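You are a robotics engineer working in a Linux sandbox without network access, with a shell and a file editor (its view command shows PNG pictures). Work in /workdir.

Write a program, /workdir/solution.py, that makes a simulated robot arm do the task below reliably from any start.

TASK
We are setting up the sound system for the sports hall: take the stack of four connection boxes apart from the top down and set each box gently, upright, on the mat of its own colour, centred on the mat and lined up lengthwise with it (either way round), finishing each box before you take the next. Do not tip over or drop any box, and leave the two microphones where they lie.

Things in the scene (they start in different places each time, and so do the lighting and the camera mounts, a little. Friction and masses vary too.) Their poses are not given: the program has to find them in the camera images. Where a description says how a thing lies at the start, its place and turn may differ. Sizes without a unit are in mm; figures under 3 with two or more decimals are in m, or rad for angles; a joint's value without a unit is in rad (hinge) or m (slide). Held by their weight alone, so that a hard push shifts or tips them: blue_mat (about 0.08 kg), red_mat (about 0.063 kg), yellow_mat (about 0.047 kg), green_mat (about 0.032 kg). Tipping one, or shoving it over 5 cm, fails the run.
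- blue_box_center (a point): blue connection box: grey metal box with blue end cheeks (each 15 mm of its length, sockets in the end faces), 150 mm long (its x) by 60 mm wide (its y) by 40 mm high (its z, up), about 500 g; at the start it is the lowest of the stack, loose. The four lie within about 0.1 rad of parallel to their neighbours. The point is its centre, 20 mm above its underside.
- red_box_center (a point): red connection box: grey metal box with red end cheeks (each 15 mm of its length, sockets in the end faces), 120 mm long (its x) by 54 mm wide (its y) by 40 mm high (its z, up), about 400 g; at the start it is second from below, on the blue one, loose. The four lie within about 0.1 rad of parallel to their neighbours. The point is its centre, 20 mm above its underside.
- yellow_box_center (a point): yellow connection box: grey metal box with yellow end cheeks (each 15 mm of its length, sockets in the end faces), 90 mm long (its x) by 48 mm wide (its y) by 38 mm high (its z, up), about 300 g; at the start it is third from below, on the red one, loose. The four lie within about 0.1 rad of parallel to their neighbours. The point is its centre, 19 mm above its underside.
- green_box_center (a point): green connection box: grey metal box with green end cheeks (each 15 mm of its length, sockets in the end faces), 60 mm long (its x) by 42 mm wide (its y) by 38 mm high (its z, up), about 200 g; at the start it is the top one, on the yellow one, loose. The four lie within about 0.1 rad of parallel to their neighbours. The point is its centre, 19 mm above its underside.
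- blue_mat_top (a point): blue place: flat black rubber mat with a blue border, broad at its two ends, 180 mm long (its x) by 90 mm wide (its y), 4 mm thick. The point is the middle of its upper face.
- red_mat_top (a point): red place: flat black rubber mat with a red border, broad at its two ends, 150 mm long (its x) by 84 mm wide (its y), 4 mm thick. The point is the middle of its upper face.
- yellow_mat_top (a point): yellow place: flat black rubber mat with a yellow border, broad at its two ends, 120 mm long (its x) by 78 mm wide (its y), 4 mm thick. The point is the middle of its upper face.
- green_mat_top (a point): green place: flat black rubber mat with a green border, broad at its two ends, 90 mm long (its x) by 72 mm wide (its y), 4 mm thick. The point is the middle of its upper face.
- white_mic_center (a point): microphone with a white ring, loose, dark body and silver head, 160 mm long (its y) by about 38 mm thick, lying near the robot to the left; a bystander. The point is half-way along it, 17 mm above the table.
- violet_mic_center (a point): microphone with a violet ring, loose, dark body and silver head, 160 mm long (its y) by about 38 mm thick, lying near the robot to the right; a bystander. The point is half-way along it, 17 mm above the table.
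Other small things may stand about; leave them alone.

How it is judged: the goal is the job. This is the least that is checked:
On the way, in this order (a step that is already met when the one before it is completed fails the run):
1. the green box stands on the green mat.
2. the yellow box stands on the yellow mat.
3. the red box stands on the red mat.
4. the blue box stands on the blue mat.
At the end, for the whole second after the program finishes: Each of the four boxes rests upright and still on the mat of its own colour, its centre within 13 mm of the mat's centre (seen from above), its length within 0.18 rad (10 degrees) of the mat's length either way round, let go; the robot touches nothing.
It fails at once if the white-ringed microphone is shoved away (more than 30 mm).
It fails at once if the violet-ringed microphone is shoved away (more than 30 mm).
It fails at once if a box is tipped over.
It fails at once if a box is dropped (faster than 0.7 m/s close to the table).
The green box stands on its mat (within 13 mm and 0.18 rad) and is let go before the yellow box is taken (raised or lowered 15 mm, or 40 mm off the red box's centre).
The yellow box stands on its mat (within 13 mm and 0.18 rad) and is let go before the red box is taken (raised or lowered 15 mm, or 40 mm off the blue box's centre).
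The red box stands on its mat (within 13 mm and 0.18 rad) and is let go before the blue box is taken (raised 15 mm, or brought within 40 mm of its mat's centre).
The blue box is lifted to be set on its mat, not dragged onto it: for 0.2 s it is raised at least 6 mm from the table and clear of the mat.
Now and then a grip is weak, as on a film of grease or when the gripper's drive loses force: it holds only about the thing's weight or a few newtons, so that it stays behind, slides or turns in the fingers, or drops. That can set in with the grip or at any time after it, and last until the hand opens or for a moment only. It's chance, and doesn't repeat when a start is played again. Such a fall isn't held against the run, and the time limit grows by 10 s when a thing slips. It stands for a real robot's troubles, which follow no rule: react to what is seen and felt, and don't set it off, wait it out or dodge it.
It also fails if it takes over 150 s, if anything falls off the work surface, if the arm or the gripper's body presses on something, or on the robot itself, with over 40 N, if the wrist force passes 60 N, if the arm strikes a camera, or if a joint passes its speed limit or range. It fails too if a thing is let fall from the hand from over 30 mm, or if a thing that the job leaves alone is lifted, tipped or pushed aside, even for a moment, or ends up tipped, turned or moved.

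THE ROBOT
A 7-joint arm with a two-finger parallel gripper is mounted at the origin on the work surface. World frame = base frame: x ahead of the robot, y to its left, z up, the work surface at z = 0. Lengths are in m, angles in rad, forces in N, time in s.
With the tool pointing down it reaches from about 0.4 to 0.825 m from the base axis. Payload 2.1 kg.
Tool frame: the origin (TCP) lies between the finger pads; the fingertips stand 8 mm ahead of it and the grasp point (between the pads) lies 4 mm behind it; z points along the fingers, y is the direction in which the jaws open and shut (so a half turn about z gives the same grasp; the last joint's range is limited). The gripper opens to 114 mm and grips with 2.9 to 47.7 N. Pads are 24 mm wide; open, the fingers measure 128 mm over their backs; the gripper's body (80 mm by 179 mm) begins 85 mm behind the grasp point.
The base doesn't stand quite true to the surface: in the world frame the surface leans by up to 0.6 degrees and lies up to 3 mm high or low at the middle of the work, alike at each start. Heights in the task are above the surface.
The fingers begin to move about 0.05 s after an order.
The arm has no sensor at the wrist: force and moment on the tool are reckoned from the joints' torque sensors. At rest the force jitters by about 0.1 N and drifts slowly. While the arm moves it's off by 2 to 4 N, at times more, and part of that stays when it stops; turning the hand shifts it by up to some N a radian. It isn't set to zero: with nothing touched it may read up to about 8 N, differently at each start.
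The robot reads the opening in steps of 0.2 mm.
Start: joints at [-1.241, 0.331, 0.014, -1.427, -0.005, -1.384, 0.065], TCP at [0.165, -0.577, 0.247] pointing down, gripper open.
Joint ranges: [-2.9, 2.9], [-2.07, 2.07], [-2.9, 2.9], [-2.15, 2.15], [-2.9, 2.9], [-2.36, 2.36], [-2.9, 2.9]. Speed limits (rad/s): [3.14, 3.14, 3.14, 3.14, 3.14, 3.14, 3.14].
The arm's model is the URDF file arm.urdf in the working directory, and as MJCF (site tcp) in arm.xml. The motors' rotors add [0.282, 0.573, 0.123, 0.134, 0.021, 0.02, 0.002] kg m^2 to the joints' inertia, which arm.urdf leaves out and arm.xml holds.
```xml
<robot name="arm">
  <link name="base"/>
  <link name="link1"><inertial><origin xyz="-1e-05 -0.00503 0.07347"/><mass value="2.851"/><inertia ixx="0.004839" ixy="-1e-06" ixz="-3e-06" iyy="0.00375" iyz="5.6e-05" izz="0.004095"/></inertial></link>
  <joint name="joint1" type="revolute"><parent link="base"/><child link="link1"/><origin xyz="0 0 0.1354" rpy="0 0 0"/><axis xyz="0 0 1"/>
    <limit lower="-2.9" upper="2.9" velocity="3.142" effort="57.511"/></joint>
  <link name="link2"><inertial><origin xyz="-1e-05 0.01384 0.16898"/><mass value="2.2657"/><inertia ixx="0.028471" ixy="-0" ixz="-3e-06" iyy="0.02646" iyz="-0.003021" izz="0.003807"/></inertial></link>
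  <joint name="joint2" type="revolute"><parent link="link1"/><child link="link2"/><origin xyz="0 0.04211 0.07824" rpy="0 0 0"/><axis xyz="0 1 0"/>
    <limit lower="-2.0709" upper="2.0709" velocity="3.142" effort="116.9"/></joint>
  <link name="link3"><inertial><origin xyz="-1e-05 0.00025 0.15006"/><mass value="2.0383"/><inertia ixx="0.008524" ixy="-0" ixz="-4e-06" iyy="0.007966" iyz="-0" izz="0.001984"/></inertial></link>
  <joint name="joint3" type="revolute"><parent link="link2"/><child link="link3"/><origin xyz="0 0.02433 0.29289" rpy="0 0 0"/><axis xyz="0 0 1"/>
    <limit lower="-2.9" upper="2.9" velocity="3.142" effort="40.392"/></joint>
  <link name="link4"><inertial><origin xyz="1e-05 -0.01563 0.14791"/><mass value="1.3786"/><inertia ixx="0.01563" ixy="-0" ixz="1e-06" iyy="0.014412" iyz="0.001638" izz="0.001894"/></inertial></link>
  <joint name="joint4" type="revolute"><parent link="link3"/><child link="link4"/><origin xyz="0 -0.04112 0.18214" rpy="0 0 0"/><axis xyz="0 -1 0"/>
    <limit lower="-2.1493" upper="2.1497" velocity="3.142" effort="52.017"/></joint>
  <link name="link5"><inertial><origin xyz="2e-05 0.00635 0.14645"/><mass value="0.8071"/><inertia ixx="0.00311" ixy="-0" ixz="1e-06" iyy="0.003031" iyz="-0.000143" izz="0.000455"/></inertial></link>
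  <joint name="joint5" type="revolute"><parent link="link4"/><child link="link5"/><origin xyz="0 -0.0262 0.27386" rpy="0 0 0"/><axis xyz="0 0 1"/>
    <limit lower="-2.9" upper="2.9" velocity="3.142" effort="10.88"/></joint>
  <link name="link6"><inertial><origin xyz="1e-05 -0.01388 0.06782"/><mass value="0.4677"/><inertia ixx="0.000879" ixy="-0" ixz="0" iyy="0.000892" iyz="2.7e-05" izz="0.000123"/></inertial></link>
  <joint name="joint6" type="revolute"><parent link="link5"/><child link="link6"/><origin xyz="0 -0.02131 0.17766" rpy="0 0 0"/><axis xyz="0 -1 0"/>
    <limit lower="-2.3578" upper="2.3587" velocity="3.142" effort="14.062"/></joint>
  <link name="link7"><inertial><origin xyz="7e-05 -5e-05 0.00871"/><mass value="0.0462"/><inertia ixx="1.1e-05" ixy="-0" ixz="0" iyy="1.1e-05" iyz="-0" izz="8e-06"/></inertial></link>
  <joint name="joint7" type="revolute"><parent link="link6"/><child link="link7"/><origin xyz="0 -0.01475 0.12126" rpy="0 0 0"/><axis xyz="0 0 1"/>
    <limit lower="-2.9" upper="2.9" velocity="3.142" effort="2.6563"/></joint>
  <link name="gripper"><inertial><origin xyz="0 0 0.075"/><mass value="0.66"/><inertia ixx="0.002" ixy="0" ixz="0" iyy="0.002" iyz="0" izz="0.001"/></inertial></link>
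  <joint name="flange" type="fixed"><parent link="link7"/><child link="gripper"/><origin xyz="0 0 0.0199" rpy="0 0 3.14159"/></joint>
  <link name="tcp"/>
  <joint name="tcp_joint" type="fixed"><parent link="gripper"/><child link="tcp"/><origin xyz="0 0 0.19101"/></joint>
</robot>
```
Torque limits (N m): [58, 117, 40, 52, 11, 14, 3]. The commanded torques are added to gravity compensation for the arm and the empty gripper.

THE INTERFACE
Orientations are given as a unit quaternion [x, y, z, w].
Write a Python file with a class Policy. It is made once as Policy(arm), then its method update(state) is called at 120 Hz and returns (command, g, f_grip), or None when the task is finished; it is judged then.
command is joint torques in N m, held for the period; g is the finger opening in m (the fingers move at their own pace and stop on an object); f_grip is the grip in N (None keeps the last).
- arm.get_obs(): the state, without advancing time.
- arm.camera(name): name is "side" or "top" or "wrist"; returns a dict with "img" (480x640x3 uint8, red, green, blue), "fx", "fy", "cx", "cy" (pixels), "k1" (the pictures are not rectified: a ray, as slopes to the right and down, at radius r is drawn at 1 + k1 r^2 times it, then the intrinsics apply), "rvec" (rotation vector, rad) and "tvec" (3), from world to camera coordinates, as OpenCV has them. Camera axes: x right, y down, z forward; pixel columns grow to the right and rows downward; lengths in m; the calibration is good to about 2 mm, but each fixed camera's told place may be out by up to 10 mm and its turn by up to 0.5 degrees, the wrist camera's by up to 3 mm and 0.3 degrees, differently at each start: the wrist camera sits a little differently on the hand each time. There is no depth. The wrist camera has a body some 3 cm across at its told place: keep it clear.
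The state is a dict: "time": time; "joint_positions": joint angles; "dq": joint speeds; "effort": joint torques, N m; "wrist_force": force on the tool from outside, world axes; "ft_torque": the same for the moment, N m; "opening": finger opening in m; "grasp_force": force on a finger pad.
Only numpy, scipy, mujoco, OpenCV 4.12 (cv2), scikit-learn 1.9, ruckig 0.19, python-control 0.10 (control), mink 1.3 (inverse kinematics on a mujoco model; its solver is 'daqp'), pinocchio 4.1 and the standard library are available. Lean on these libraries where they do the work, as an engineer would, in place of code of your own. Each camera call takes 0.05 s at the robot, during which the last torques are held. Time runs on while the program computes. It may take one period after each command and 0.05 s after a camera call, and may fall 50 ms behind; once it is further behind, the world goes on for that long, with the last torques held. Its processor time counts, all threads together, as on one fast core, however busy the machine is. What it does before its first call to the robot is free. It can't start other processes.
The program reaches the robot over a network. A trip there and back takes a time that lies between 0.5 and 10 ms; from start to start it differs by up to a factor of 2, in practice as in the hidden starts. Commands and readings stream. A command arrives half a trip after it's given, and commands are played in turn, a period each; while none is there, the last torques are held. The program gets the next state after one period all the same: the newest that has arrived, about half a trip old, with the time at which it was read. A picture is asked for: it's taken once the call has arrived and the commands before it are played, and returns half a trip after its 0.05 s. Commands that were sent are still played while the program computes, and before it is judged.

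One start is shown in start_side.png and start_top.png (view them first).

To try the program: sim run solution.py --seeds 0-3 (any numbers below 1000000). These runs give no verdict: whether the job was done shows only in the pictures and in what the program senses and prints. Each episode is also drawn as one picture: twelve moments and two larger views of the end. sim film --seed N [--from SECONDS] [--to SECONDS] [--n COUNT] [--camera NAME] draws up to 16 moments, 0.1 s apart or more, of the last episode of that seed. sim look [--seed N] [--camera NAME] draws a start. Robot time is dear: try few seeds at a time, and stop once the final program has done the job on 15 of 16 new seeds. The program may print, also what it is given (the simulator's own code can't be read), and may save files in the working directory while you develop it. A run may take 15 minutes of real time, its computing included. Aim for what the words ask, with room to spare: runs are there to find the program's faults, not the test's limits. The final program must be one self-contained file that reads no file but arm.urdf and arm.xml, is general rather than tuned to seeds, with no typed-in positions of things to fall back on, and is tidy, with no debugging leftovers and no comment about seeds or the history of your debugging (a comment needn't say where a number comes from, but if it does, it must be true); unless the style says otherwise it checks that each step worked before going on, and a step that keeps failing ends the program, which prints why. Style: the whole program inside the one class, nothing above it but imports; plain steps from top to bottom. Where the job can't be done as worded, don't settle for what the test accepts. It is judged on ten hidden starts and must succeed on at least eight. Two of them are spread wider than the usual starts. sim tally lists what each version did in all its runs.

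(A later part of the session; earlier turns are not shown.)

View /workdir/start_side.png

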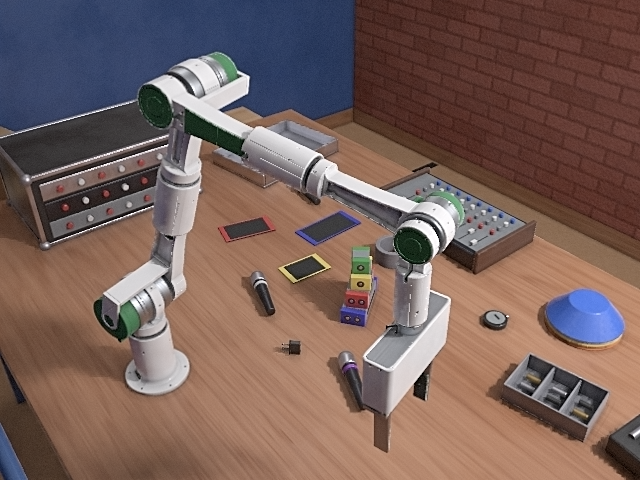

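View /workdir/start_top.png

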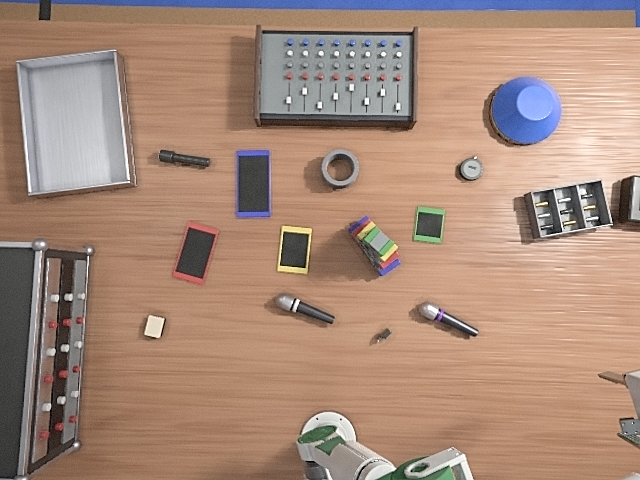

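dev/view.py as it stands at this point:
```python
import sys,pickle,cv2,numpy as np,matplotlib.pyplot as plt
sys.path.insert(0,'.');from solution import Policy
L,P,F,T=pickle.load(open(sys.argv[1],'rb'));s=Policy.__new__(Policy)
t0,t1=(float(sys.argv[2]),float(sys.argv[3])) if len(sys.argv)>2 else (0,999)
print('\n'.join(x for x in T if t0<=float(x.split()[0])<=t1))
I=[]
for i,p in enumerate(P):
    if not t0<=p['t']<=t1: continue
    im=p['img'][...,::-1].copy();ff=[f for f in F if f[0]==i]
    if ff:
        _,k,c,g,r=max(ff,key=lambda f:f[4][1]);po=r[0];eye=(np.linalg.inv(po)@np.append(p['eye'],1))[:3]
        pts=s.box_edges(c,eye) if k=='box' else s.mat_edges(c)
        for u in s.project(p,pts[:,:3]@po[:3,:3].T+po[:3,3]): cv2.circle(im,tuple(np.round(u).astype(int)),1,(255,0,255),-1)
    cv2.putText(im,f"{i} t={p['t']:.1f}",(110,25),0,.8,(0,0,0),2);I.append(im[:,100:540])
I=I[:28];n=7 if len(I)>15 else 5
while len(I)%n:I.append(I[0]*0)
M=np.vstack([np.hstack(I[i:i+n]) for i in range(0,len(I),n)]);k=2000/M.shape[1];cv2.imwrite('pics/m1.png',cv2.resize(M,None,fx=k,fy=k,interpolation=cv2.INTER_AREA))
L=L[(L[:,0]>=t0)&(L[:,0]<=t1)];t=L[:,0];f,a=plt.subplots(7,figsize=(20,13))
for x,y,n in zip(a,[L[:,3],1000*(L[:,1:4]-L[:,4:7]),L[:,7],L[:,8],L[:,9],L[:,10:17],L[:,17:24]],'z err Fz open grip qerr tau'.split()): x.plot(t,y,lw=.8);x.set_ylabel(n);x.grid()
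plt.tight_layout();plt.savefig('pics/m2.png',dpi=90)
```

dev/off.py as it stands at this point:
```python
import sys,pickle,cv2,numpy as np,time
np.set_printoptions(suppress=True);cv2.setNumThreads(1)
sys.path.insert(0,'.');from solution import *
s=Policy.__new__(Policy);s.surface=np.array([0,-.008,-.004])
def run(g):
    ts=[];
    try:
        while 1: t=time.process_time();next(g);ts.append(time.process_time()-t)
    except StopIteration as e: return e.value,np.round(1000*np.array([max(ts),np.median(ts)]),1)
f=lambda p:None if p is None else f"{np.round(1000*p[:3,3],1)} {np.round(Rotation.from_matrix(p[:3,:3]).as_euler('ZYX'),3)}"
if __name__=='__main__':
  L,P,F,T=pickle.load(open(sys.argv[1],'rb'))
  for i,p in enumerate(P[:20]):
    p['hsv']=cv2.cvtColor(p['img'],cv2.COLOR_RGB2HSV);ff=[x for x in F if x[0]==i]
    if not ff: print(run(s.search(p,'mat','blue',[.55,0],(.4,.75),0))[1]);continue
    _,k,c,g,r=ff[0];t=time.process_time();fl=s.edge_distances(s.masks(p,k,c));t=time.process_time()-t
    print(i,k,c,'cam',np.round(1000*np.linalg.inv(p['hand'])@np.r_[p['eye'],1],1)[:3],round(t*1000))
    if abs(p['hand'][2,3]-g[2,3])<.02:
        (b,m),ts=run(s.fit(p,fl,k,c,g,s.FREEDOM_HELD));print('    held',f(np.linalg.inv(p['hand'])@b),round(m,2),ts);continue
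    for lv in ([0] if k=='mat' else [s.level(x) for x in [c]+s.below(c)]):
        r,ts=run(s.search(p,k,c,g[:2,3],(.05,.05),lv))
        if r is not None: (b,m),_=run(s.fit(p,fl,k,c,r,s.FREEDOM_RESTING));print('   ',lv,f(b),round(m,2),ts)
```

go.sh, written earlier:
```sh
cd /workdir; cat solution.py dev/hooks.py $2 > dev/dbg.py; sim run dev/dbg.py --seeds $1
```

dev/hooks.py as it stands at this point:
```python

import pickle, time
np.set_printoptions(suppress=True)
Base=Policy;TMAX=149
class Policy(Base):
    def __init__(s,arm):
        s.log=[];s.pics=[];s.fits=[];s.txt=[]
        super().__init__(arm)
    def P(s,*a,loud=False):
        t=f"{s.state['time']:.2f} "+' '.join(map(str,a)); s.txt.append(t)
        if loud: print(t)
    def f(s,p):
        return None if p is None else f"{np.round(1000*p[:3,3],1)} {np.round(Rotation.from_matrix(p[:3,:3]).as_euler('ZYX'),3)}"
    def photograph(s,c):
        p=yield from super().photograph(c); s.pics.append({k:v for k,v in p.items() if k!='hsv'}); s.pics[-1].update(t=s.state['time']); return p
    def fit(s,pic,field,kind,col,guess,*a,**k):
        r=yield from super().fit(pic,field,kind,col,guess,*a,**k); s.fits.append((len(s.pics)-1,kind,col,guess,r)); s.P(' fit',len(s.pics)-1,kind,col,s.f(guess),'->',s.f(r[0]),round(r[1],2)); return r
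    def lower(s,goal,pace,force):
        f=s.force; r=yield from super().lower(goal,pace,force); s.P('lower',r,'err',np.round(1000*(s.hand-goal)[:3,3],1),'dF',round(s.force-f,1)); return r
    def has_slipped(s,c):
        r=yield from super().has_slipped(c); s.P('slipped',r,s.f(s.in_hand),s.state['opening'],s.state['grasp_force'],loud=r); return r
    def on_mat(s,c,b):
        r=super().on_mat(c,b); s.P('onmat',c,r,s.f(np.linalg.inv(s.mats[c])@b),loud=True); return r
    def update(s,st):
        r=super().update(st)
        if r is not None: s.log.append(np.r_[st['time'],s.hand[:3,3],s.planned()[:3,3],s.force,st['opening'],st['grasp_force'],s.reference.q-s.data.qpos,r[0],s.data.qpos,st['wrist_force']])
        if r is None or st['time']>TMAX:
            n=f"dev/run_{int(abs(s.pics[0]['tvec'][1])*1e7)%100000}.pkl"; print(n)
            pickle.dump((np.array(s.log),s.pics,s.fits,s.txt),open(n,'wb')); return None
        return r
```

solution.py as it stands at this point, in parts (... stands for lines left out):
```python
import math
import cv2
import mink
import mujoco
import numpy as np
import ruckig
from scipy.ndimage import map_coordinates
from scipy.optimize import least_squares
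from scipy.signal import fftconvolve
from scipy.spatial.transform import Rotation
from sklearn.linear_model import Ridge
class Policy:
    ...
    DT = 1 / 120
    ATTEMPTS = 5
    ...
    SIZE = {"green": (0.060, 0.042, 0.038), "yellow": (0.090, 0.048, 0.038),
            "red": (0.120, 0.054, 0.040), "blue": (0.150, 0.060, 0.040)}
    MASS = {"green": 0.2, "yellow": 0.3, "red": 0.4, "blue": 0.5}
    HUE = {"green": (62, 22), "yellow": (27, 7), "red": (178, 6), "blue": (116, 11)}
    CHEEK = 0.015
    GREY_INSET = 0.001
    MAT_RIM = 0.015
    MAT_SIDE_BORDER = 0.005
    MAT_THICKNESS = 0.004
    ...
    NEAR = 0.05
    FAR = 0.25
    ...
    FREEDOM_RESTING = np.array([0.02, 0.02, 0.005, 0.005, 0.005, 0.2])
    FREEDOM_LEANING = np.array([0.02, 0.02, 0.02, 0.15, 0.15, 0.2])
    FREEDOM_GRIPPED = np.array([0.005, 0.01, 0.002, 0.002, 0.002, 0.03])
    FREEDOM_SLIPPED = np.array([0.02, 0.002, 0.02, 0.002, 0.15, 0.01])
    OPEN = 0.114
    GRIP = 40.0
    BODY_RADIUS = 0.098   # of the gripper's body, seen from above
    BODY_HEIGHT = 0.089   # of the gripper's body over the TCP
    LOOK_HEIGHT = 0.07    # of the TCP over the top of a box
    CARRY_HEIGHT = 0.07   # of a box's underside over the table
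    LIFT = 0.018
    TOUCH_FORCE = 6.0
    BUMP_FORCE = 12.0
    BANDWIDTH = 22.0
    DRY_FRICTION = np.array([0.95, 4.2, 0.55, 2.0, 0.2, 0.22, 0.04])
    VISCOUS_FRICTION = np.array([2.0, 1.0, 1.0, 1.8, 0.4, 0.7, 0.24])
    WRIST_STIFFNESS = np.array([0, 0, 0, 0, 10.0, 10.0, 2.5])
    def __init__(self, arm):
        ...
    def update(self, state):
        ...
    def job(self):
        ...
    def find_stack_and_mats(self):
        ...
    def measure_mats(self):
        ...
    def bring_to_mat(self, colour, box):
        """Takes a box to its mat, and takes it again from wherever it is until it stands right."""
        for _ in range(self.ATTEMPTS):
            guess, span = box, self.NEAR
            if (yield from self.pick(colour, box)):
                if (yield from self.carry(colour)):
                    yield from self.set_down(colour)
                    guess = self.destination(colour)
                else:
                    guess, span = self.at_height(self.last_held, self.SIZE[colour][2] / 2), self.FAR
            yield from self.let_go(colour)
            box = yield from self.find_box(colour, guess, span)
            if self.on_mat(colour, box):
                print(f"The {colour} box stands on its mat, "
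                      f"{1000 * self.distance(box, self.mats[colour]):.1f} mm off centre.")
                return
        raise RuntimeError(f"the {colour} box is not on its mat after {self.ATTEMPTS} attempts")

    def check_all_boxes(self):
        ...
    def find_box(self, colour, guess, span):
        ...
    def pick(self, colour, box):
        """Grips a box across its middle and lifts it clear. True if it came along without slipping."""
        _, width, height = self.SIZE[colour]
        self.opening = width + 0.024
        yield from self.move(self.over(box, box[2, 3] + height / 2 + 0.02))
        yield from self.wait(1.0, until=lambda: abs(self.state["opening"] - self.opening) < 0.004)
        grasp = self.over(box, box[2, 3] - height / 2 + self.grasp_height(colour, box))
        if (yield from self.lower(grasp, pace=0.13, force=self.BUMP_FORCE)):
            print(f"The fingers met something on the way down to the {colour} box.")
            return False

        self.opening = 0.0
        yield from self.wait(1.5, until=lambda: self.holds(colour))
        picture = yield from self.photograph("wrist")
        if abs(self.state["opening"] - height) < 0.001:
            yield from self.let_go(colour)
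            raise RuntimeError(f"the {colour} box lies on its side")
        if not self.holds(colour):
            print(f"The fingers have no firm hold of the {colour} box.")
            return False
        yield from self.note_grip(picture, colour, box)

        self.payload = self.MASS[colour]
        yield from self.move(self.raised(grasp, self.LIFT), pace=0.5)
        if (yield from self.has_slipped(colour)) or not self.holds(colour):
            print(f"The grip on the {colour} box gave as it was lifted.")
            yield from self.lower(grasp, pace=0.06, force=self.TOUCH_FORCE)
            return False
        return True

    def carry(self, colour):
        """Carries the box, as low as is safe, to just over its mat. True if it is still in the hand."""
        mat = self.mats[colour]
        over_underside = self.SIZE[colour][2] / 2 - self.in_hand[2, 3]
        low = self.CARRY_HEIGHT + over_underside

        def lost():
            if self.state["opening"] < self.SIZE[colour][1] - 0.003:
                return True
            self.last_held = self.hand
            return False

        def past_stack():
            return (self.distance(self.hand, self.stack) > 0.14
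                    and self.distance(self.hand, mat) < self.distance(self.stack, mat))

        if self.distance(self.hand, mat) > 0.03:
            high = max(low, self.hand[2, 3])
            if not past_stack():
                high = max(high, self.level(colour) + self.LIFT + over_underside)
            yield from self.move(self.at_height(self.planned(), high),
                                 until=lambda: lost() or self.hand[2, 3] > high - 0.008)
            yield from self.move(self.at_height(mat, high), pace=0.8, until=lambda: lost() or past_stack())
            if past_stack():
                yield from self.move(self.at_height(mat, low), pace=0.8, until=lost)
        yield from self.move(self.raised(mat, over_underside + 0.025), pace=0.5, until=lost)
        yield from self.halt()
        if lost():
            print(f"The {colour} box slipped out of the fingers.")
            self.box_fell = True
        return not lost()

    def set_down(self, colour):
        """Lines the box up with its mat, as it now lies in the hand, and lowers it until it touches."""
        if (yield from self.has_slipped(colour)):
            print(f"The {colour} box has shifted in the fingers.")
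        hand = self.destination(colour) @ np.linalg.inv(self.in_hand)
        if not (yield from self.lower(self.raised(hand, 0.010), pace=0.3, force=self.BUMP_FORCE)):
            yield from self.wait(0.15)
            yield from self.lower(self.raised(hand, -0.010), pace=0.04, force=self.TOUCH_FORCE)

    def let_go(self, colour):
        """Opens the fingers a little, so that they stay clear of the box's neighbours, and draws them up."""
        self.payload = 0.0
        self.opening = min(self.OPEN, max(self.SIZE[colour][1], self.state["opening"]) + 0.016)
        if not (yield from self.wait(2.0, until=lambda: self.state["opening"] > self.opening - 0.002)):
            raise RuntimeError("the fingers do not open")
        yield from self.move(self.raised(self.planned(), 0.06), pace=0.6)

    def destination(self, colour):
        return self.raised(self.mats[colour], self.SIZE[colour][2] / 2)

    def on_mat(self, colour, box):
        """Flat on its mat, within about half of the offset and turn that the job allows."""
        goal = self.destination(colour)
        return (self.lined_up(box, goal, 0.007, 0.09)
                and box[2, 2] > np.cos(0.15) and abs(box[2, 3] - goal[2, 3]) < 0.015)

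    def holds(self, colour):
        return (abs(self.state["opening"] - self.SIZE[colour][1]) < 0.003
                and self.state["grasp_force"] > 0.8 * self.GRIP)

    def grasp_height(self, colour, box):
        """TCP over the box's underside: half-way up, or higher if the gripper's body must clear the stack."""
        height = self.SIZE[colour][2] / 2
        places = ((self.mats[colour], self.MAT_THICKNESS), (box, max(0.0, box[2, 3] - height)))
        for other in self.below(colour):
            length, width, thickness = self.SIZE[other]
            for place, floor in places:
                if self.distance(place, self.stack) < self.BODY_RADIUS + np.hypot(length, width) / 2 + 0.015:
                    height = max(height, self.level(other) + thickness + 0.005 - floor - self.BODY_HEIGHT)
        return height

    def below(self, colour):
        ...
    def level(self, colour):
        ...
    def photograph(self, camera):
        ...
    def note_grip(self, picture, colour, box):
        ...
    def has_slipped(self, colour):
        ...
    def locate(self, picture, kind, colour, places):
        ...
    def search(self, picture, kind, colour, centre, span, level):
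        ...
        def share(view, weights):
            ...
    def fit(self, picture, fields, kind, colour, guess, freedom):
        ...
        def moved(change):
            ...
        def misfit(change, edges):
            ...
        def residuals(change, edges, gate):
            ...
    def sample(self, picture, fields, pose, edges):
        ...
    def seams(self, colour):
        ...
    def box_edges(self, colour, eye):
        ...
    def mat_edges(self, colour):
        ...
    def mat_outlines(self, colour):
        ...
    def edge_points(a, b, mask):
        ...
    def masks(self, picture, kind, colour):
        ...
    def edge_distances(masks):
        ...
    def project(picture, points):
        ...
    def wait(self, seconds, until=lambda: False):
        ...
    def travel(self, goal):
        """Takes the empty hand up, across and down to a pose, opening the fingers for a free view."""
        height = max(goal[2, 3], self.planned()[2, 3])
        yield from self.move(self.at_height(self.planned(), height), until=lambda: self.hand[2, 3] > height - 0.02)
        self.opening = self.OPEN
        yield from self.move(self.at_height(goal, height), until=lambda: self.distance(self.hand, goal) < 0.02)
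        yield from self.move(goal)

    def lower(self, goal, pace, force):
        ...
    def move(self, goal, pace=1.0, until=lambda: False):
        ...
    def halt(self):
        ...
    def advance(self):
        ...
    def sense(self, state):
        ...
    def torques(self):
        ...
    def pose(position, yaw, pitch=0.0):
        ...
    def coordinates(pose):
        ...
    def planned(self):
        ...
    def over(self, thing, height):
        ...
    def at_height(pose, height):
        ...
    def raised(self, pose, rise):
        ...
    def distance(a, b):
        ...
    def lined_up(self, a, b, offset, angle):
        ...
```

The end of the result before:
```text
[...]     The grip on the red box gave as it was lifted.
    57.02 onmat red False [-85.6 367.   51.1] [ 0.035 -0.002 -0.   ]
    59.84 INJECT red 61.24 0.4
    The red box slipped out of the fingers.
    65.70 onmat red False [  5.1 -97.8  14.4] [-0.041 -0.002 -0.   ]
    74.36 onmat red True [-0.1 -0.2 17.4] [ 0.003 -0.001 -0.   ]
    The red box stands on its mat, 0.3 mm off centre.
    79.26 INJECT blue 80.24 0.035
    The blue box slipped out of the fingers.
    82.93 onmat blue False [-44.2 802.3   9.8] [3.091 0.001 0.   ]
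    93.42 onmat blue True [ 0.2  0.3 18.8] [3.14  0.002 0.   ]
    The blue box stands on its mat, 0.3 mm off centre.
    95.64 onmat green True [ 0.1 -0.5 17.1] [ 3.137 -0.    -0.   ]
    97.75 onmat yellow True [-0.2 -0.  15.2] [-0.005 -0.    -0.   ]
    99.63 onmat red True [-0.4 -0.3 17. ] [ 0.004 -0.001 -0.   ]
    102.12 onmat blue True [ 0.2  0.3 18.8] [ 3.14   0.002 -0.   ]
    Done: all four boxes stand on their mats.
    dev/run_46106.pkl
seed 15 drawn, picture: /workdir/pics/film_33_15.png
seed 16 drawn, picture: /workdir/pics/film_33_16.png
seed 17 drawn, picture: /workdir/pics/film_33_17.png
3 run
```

```bash
cd /workdir; python3 dev/view.py dev/run_1056.pkl 47 64; python3 -c "
import cv2,numpy as np;a=cv2.imread('pics/m1.png');b=cv2.imread('pics/m2.png')[:840];cv2.imwrite('pics/m1.png',np.vstack([a,cv2.resize(b,(a.shape[1],700))]))"
```

View /workdir/pics/m1.png

```text
47.10  fit 20 box red [ 656.8 -257.4   61.6] [ 0.045 -0.001 -0.001] -> [ 656.9 -257.6   61.4] [ 0.043 -0.001 -0.001] 0.87
47.75 slipped False [-0.  -0.3 -0.6] [-0.002 -0.001 -0.   ] 0.053805 39.98112738132477
47.75 INJECT red 49.29 0.4
50.43  fit 22 box red [503.6 -22.8  50.7] [ 0.102 -0.008 -0.002] -> [496.8 -22.8  44.4] [ 0.107 -0.013 -0.002] 0.31
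50.45  fit 22 box red [503.7 -22.8  36.7] [ 0.102 -0.008 -0.002] -> [512.2 -20.5  35.2] [ 0.099 -0.186 -0.002] 0.21
50.47  fit 22 box red [503.6 -22.8  50.7] [ 0.102  0.242 -0.002] -> [501.6 -21.7  49.8] [ 0.1    0.101 -0.002] 0.23
50.48  fit 22 box red [503.7 -22.8  36.7] [ 0.102  0.242 -0.002] -> [510.1 -20.8  34.9] [ 0.101 -0.176 -0.002] 0.2
50.50  fit 22 box red [503.6 -22.8  50.7] [ 0.103 -0.258 -0.002] -> [503.7 -22.6  33.2] [ 0.097 -0.417 -0.   ] 0.3
50.57  fit 22 box red [503.7 -22.8  36.7] [ 0.103 -0.258 -0.002] -> [508.1 -22.2  35.1] [ 0.097 -0.376 -0.   ] 0.31
50.58  fit 22 box red [503.6 -22.8  50.7] [ 0.101  0.492 -0.002] -> [501.9 -21.6  49.9] [ 0.1    0.113 -0.003] 0.33
50.60  fit 22 box red [503.7 -22.8  36.7] [ 0.101  0.492 -0.002] -> [497.1 -23.9  28.6] [ 0.099  0.578 -0.003] 0.27
50.62  fit 22 box red [503.6 -22.8  50.7] [ 0.103 -0.508 -0.002] -> [496.2 -22.2  34.4] [ 0.106 -0.626 -0.004] 0.38
50.68  fit 22 box red [503.7 -22.8  36.7] [ 0.103 -0.508 -0.002] -> [504.8 -22.8  32.8] [ 0.101 -0.442 -0.001] 0.33
50.68 slipped True [-0.  -0.3 -0.6] [-0.002 -0.001 -0.   ] 0.000422 1.352968416744993
50.91 lower True err [ 2.3 -0.1 16.3] dF 18.7
53.55  fit 23 box red [480.1 -67.4  61. ] [0. 0. 0.] -> [467.  -76.9  36.8] [ 0.145 -0.003  0.   ] 0.7
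53.57  fit 23 box red [467.  -76.9  36.8] [ 0.145 -0.003  0.   ] -> [462.8 -77.4  29.8] [0.094 0.04  0.172] 0.82
54.82  fit 24 box red [461.1 -86.4  21. ] [0.175 0.    0.   ] -> [464.9 -81.   30.4] [0.145 0.001 0.   ] 0.77
56.92  fit 25 box red [461.9 -87.   21.4] [0.175 0.    0.   ] -> [464.4 -84.2  27.8] [ 0.228  0.001 -0.   ] 0.56
56.94  fit 25 box red [464.4 -84.2  27.8] [ 0.228  0.001 -0.   ] -> [465.9 -77.9  33.6] [0.123 0.012 0.082] 0.72
57.24 onmat red False [-40.9 -51.5  29.6] [0.016 0.012 0.082]
59.02 lower False err [0.2 0.2 0.3] dF -0.4
62.80  fit 27 box red [462.9 -86.9  21.4] [0.175 0.    0.   ] -> [464.6 -84.   28.8] [ 0.23   0.001 -0.   ] 0.56
62.82  fit 27 box red [464.6 -84.   28.8] [ 0.23   0.001 -0.   ] -> [465.9 -77.4  33.9] [0.11  0.022 0.118] 0.74
63.12 onmat red False [-40.9 -50.9  29.8] [0.003 0.022 0.118]
```

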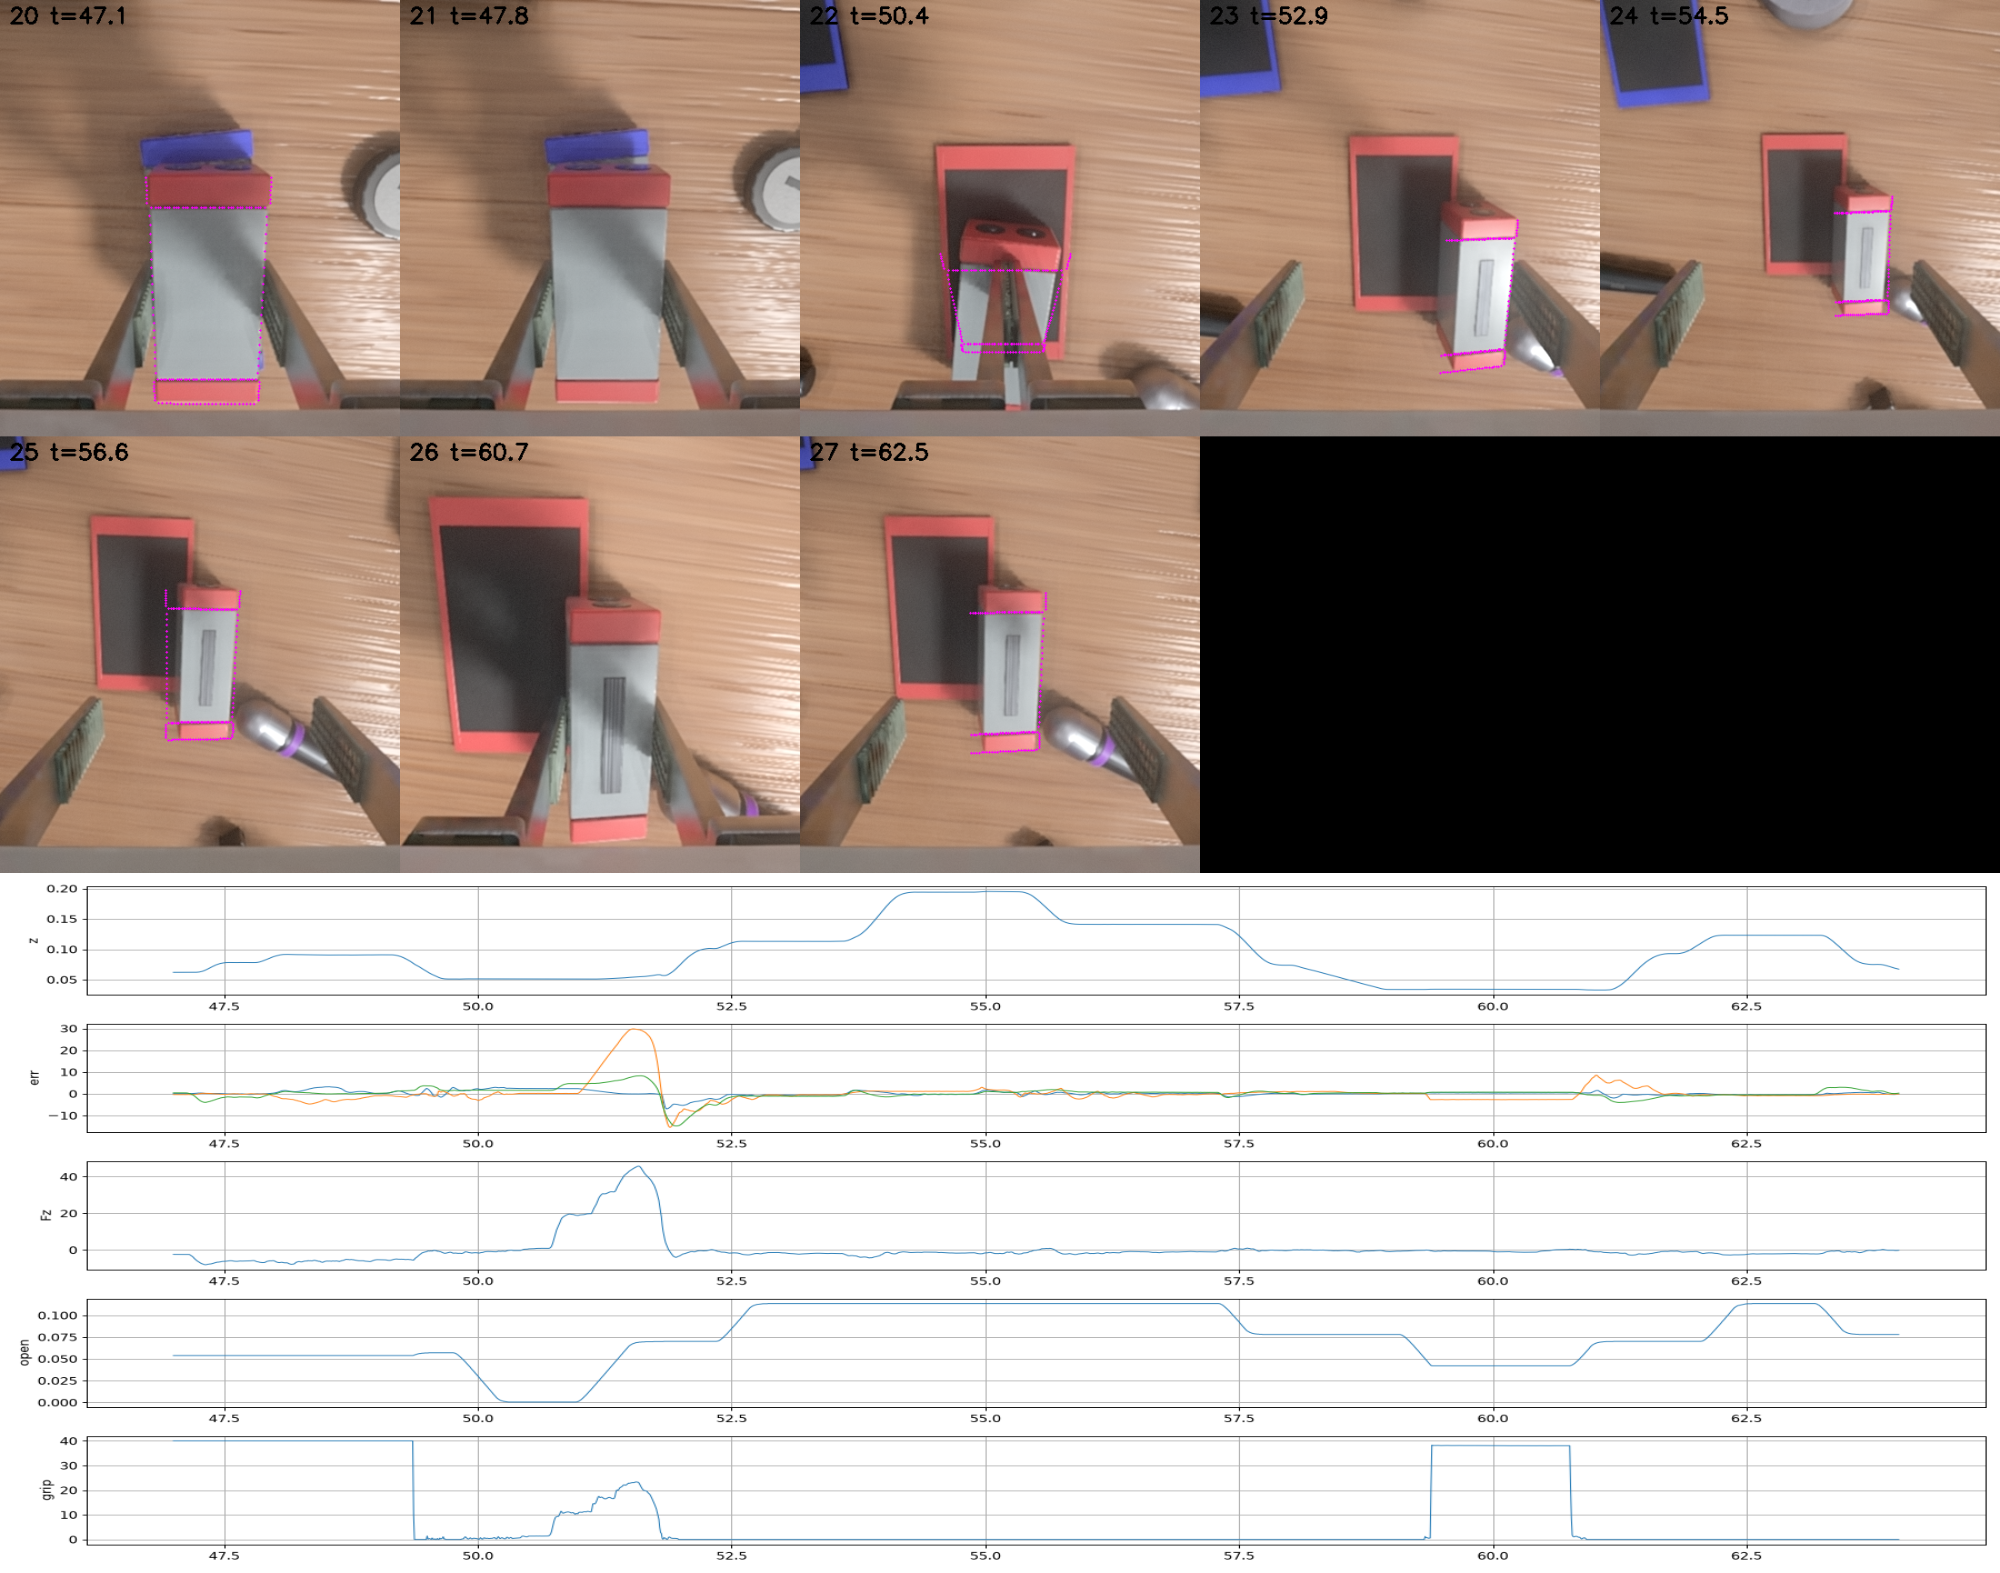

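```bash
cd /workdir; cat dev/edh.py - > dev/ed8.py <<'E'
R('''                if (yield from self.carry(colour)):
                    yield from self.set_down(colour)
                    guess = self.destination(colour)
                else:
''','''                if (yield from self.carry(colour)) and (yield from self.set_down(colour)):
                    guess = self.destination(colour)
                else:
                    print(f"The {colour} box slipped out of the fingers.")
                    self.box_fell = True
''')
R('''        if abs(self.state["opening"] - height) < 0.001:
''','''        if self.lost(colour) and abs(self.state["opening"] - height) < 0.003:
''')
R('''            yield from self.lower(grasp, pace=0.06, force=self.TOUCH_FORCE)
''','''            yield from self.lower(grasp, 0.06, self.TOUCH_FORCE, until=lambda: self.lost(colour))
''')
R("self.lower(grasp, pace=0.13, force=self.BUMP_FORCE)","self.lower(grasp, 0.13, self.BUMP_FORCE)")
R('''            if self.state["opening"] < self.SIZE[colour][1] - 0.003:
                return True
            self.last_held = self.hand
            return False
''','''            return self.lost(colour)
''')
R("over_underside + 0.025","over_underside + 0.028")
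R('''        if lost():
            print(f"The {colour} box slipped out of the fingers.")
            self.box_fell = True
''','')
B("    def set_down","    def destination",'''    def set_down(self, colour):
        """Lines the box up with its mat and lowers it until it touches. True if it is still in the hand."""
        def lost():
            return self.lost(colour)

        if (yield from self.has_slipped(colour)) and not lost():
            print(f"The {colour} box has shifted in the fingers.")
        hand = self.destination(colour) @ np.linalg.inv(self.in_hand)
        if not (yield from self.lower(self.raised(hand, 0.010), 0.15, self.BUMP_FORCE, until=lost)):
            yield from self.wait(0.15)
            yield from self.lower(self.raised(hand, -0.010), 0.04, self.TOUCH_FORCE, until=lost)
        return not lost()

    def let_go(self):
        """Draws the fingers up. If they grip, they first open, but only a little, to stay clear of neighbours."""
        self.payload = 0.0
        yield from self.wait(0.3, until=lambda: self.state["grasp_force"] > 0.5 * self.GRIP)
        gripping = self.opening == 0.0 and self.state["opening"] > 0.03
        if gripping:
            self.opening = min(self.OPEN, self.state["opening"] + 0.016)
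            if not (yield from self.wait(2.0, until=lambda: self.state["opening"] > self.opening - 0.002)):
                raise RuntimeError("the fingers do not open")
        yield from self.move(self.raised(self.planned(), 0.06), pace=0.6)

''')
s=s.replace("self.let_go(colour)","self.let_go()")
R('''    def grasp_height''','''    def lost(self, colour):
        """True once the fingers have shut past the box's width. Until then, notes where the hand is."""
        if self.state["opening"] < self.SIZE[colour][1] - 0.003:
            return True
        self.last_held = self.hand
        return False

    def grasp_height''')
R('''        self.payload = self.MASS[colour]
''','''        self.payload, self.last_held = self.MASS[colour], self.hand
''')
B("    def lower","    def move",'''    def lower(self, goal, pace, force, until=lambda: False):
        """Moves down to a pose. Stops early, and returns True, if something pushes back or `until` comes true."""
        free = self.force
        stopped = yield from self.move(goal, pace, until=lambda: self.force - free > force or until())
        yield from self.halt()
        return stopped

''')
R('''        yield from self.move(goal)
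''','''        yield from self.move(goal)
        yield from self.wait(1.0, until=lambda: self.state["opening"] > 0.08)
''')
open('solution.py','w').write(s)
E
python3 dev/ed8.py; sed -i 's/def lower(s,goal,pace,force)/def lower(s,goal,pace,force,**k)/; s/super().lower(goal,pace,force)/super().lower(goal,pace,force,**k)/; s/@b),loud=True)/@b),loud=not r)/' dev/hooks.py
cat > dev/inject2.py <<'E'

B2=Policy
class Policy(B2):
    t_inj=None; done=()
    def set_down(s,c):
        if c not in s.done:
            s.done+=(c,); s.t_inj=s.state['time']+dict(green=.5,yellow=.25,red=0,blue=.9)[c]; s.dur=.09; s.w=s.SIZE[c][1]; s.P('INJECT',c,loud=True)
        return (yield from super().set_down(c))
    def update(s,st):
        r=super().update(st)
        if r is not None and s.t_inj and s.t_inj<st['time']<s.t_inj+s.dur: return r[0],s.w+.003,r[2]
        return r
E
sh dev/go.sh 14 dev/inject2.py
for s in $(seq 100 139); do sim look --seed $s --camera top >/dev/null; done
cat > dev/top.py <<'E'
import sys;sys.path.insert(0,'dev')
from off import *
import solution
s.surface=np.zeros(3)
p0=pickle.load(open('dev/first.pkl','rb'))[1][0];mm=cv2.minMaxLoc;pk=[]
def spy(x): r=mm(x);pk.append(r[1]);return r
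cv2.minMaxLoc=spy;I=[]
for n in range(100,140):
    im=cv2.imread(f'pics/look_{n}.png');p=dict(p0,hsv=cv2.cvtColor(im,cv2.COLOR_BGR2HSV));o=[];ps=[]
    for k,c in [('mat',c) for c in s.SIZE]+[('box','green')]:
        pk.clear();r,_=run(s.search(p,k,c,[.55,0],(.4,.75),.118*(k=='box')));o.append(round(max(pk),2));ps.append(r)
        if r is not None:
            u=s.project(p,np.array([r[:3,3]-.04*r[:3,0],r[:3,3]+.04*r[:3,0]])).astype(int);cv2.line(im,tuple(u[0]),tuple(u[1]),(255,0,255),3)
    print(n,o,'r',np.round([np.hypot(*r[:2,3]) for r in ps],2),'d',round(min(s.distance(r,ps[4]) for r in ps[:4]),3),round(s.distance(ps[0],ps[4]),3));I.append(im[110:320,120:520])
cv2.imwrite('pics/m1.png',np.vstack([np.hstack(I[i:i+5]) for i in range(0,40,5)]))
E
python3 dev/top.py
```

View /workdir/pics/m1.png

```text
seed 14: ran (69.05 s, 0.22 s of it while the program computed)
  peaks (forces smoothed over 0.04 s; joint_speed as a share of its limit): {'wrist_N': 17.33, 'joint_speed': 0.36}
  printed:
    17.18 INJECT green
    The green box stands on its mat, 4.4 mm off centre.
    27.73 INJECT yellow
    30.53 onmat yellow False [-4.4 -5.8 15.6] [3.135 0.    0.   ]
    The yellow box stands on its mat, 0.6 mm off centre.
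    44.85 INJECT red
    45.72 slipped True [ 0.1 -0.2 -0.5] [-0.001 -0.001 -0.   ] 0.018568 34.47527978537437
    The red box slipped out of the fingers.
    The red box stands on its mat, 6.7 mm off centre.
    54.86 INJECT blue
    The blue box stands on its mat, 4.0 mm off centre.
    Done: all four boxes stand on their mats.
    dev/run_1056.pkl
seed 14 drawn, picture: /workdir/pics/film_34_14.png
1 run
[ WARN:0@0.854] global loadsave.cpp:275 findDecoder imread_('pics/look_100.png'): can't open/read file: check file path/integrity
Traceback (most recent call last):
  File "/workdir/dev/top.py", line 9, in <module>
    im=cv2.imread(f'pics/look_{n}.png');p=dict(p0,hsv=cv2.cvtColor(im,cv2.COLOR_BGR2HSV));o=[];ps=[]
                                                      ~~~~~~~~~~~~^^^^^^^^^^^^^^^^^^^^^^
cv2.error: OpenCV(4.12.0) /io/opencv/modules/imgproc/src/color.cpp:199: error: (-215:Assertion failed) !_src.empty() in function 'cvtColor'
```

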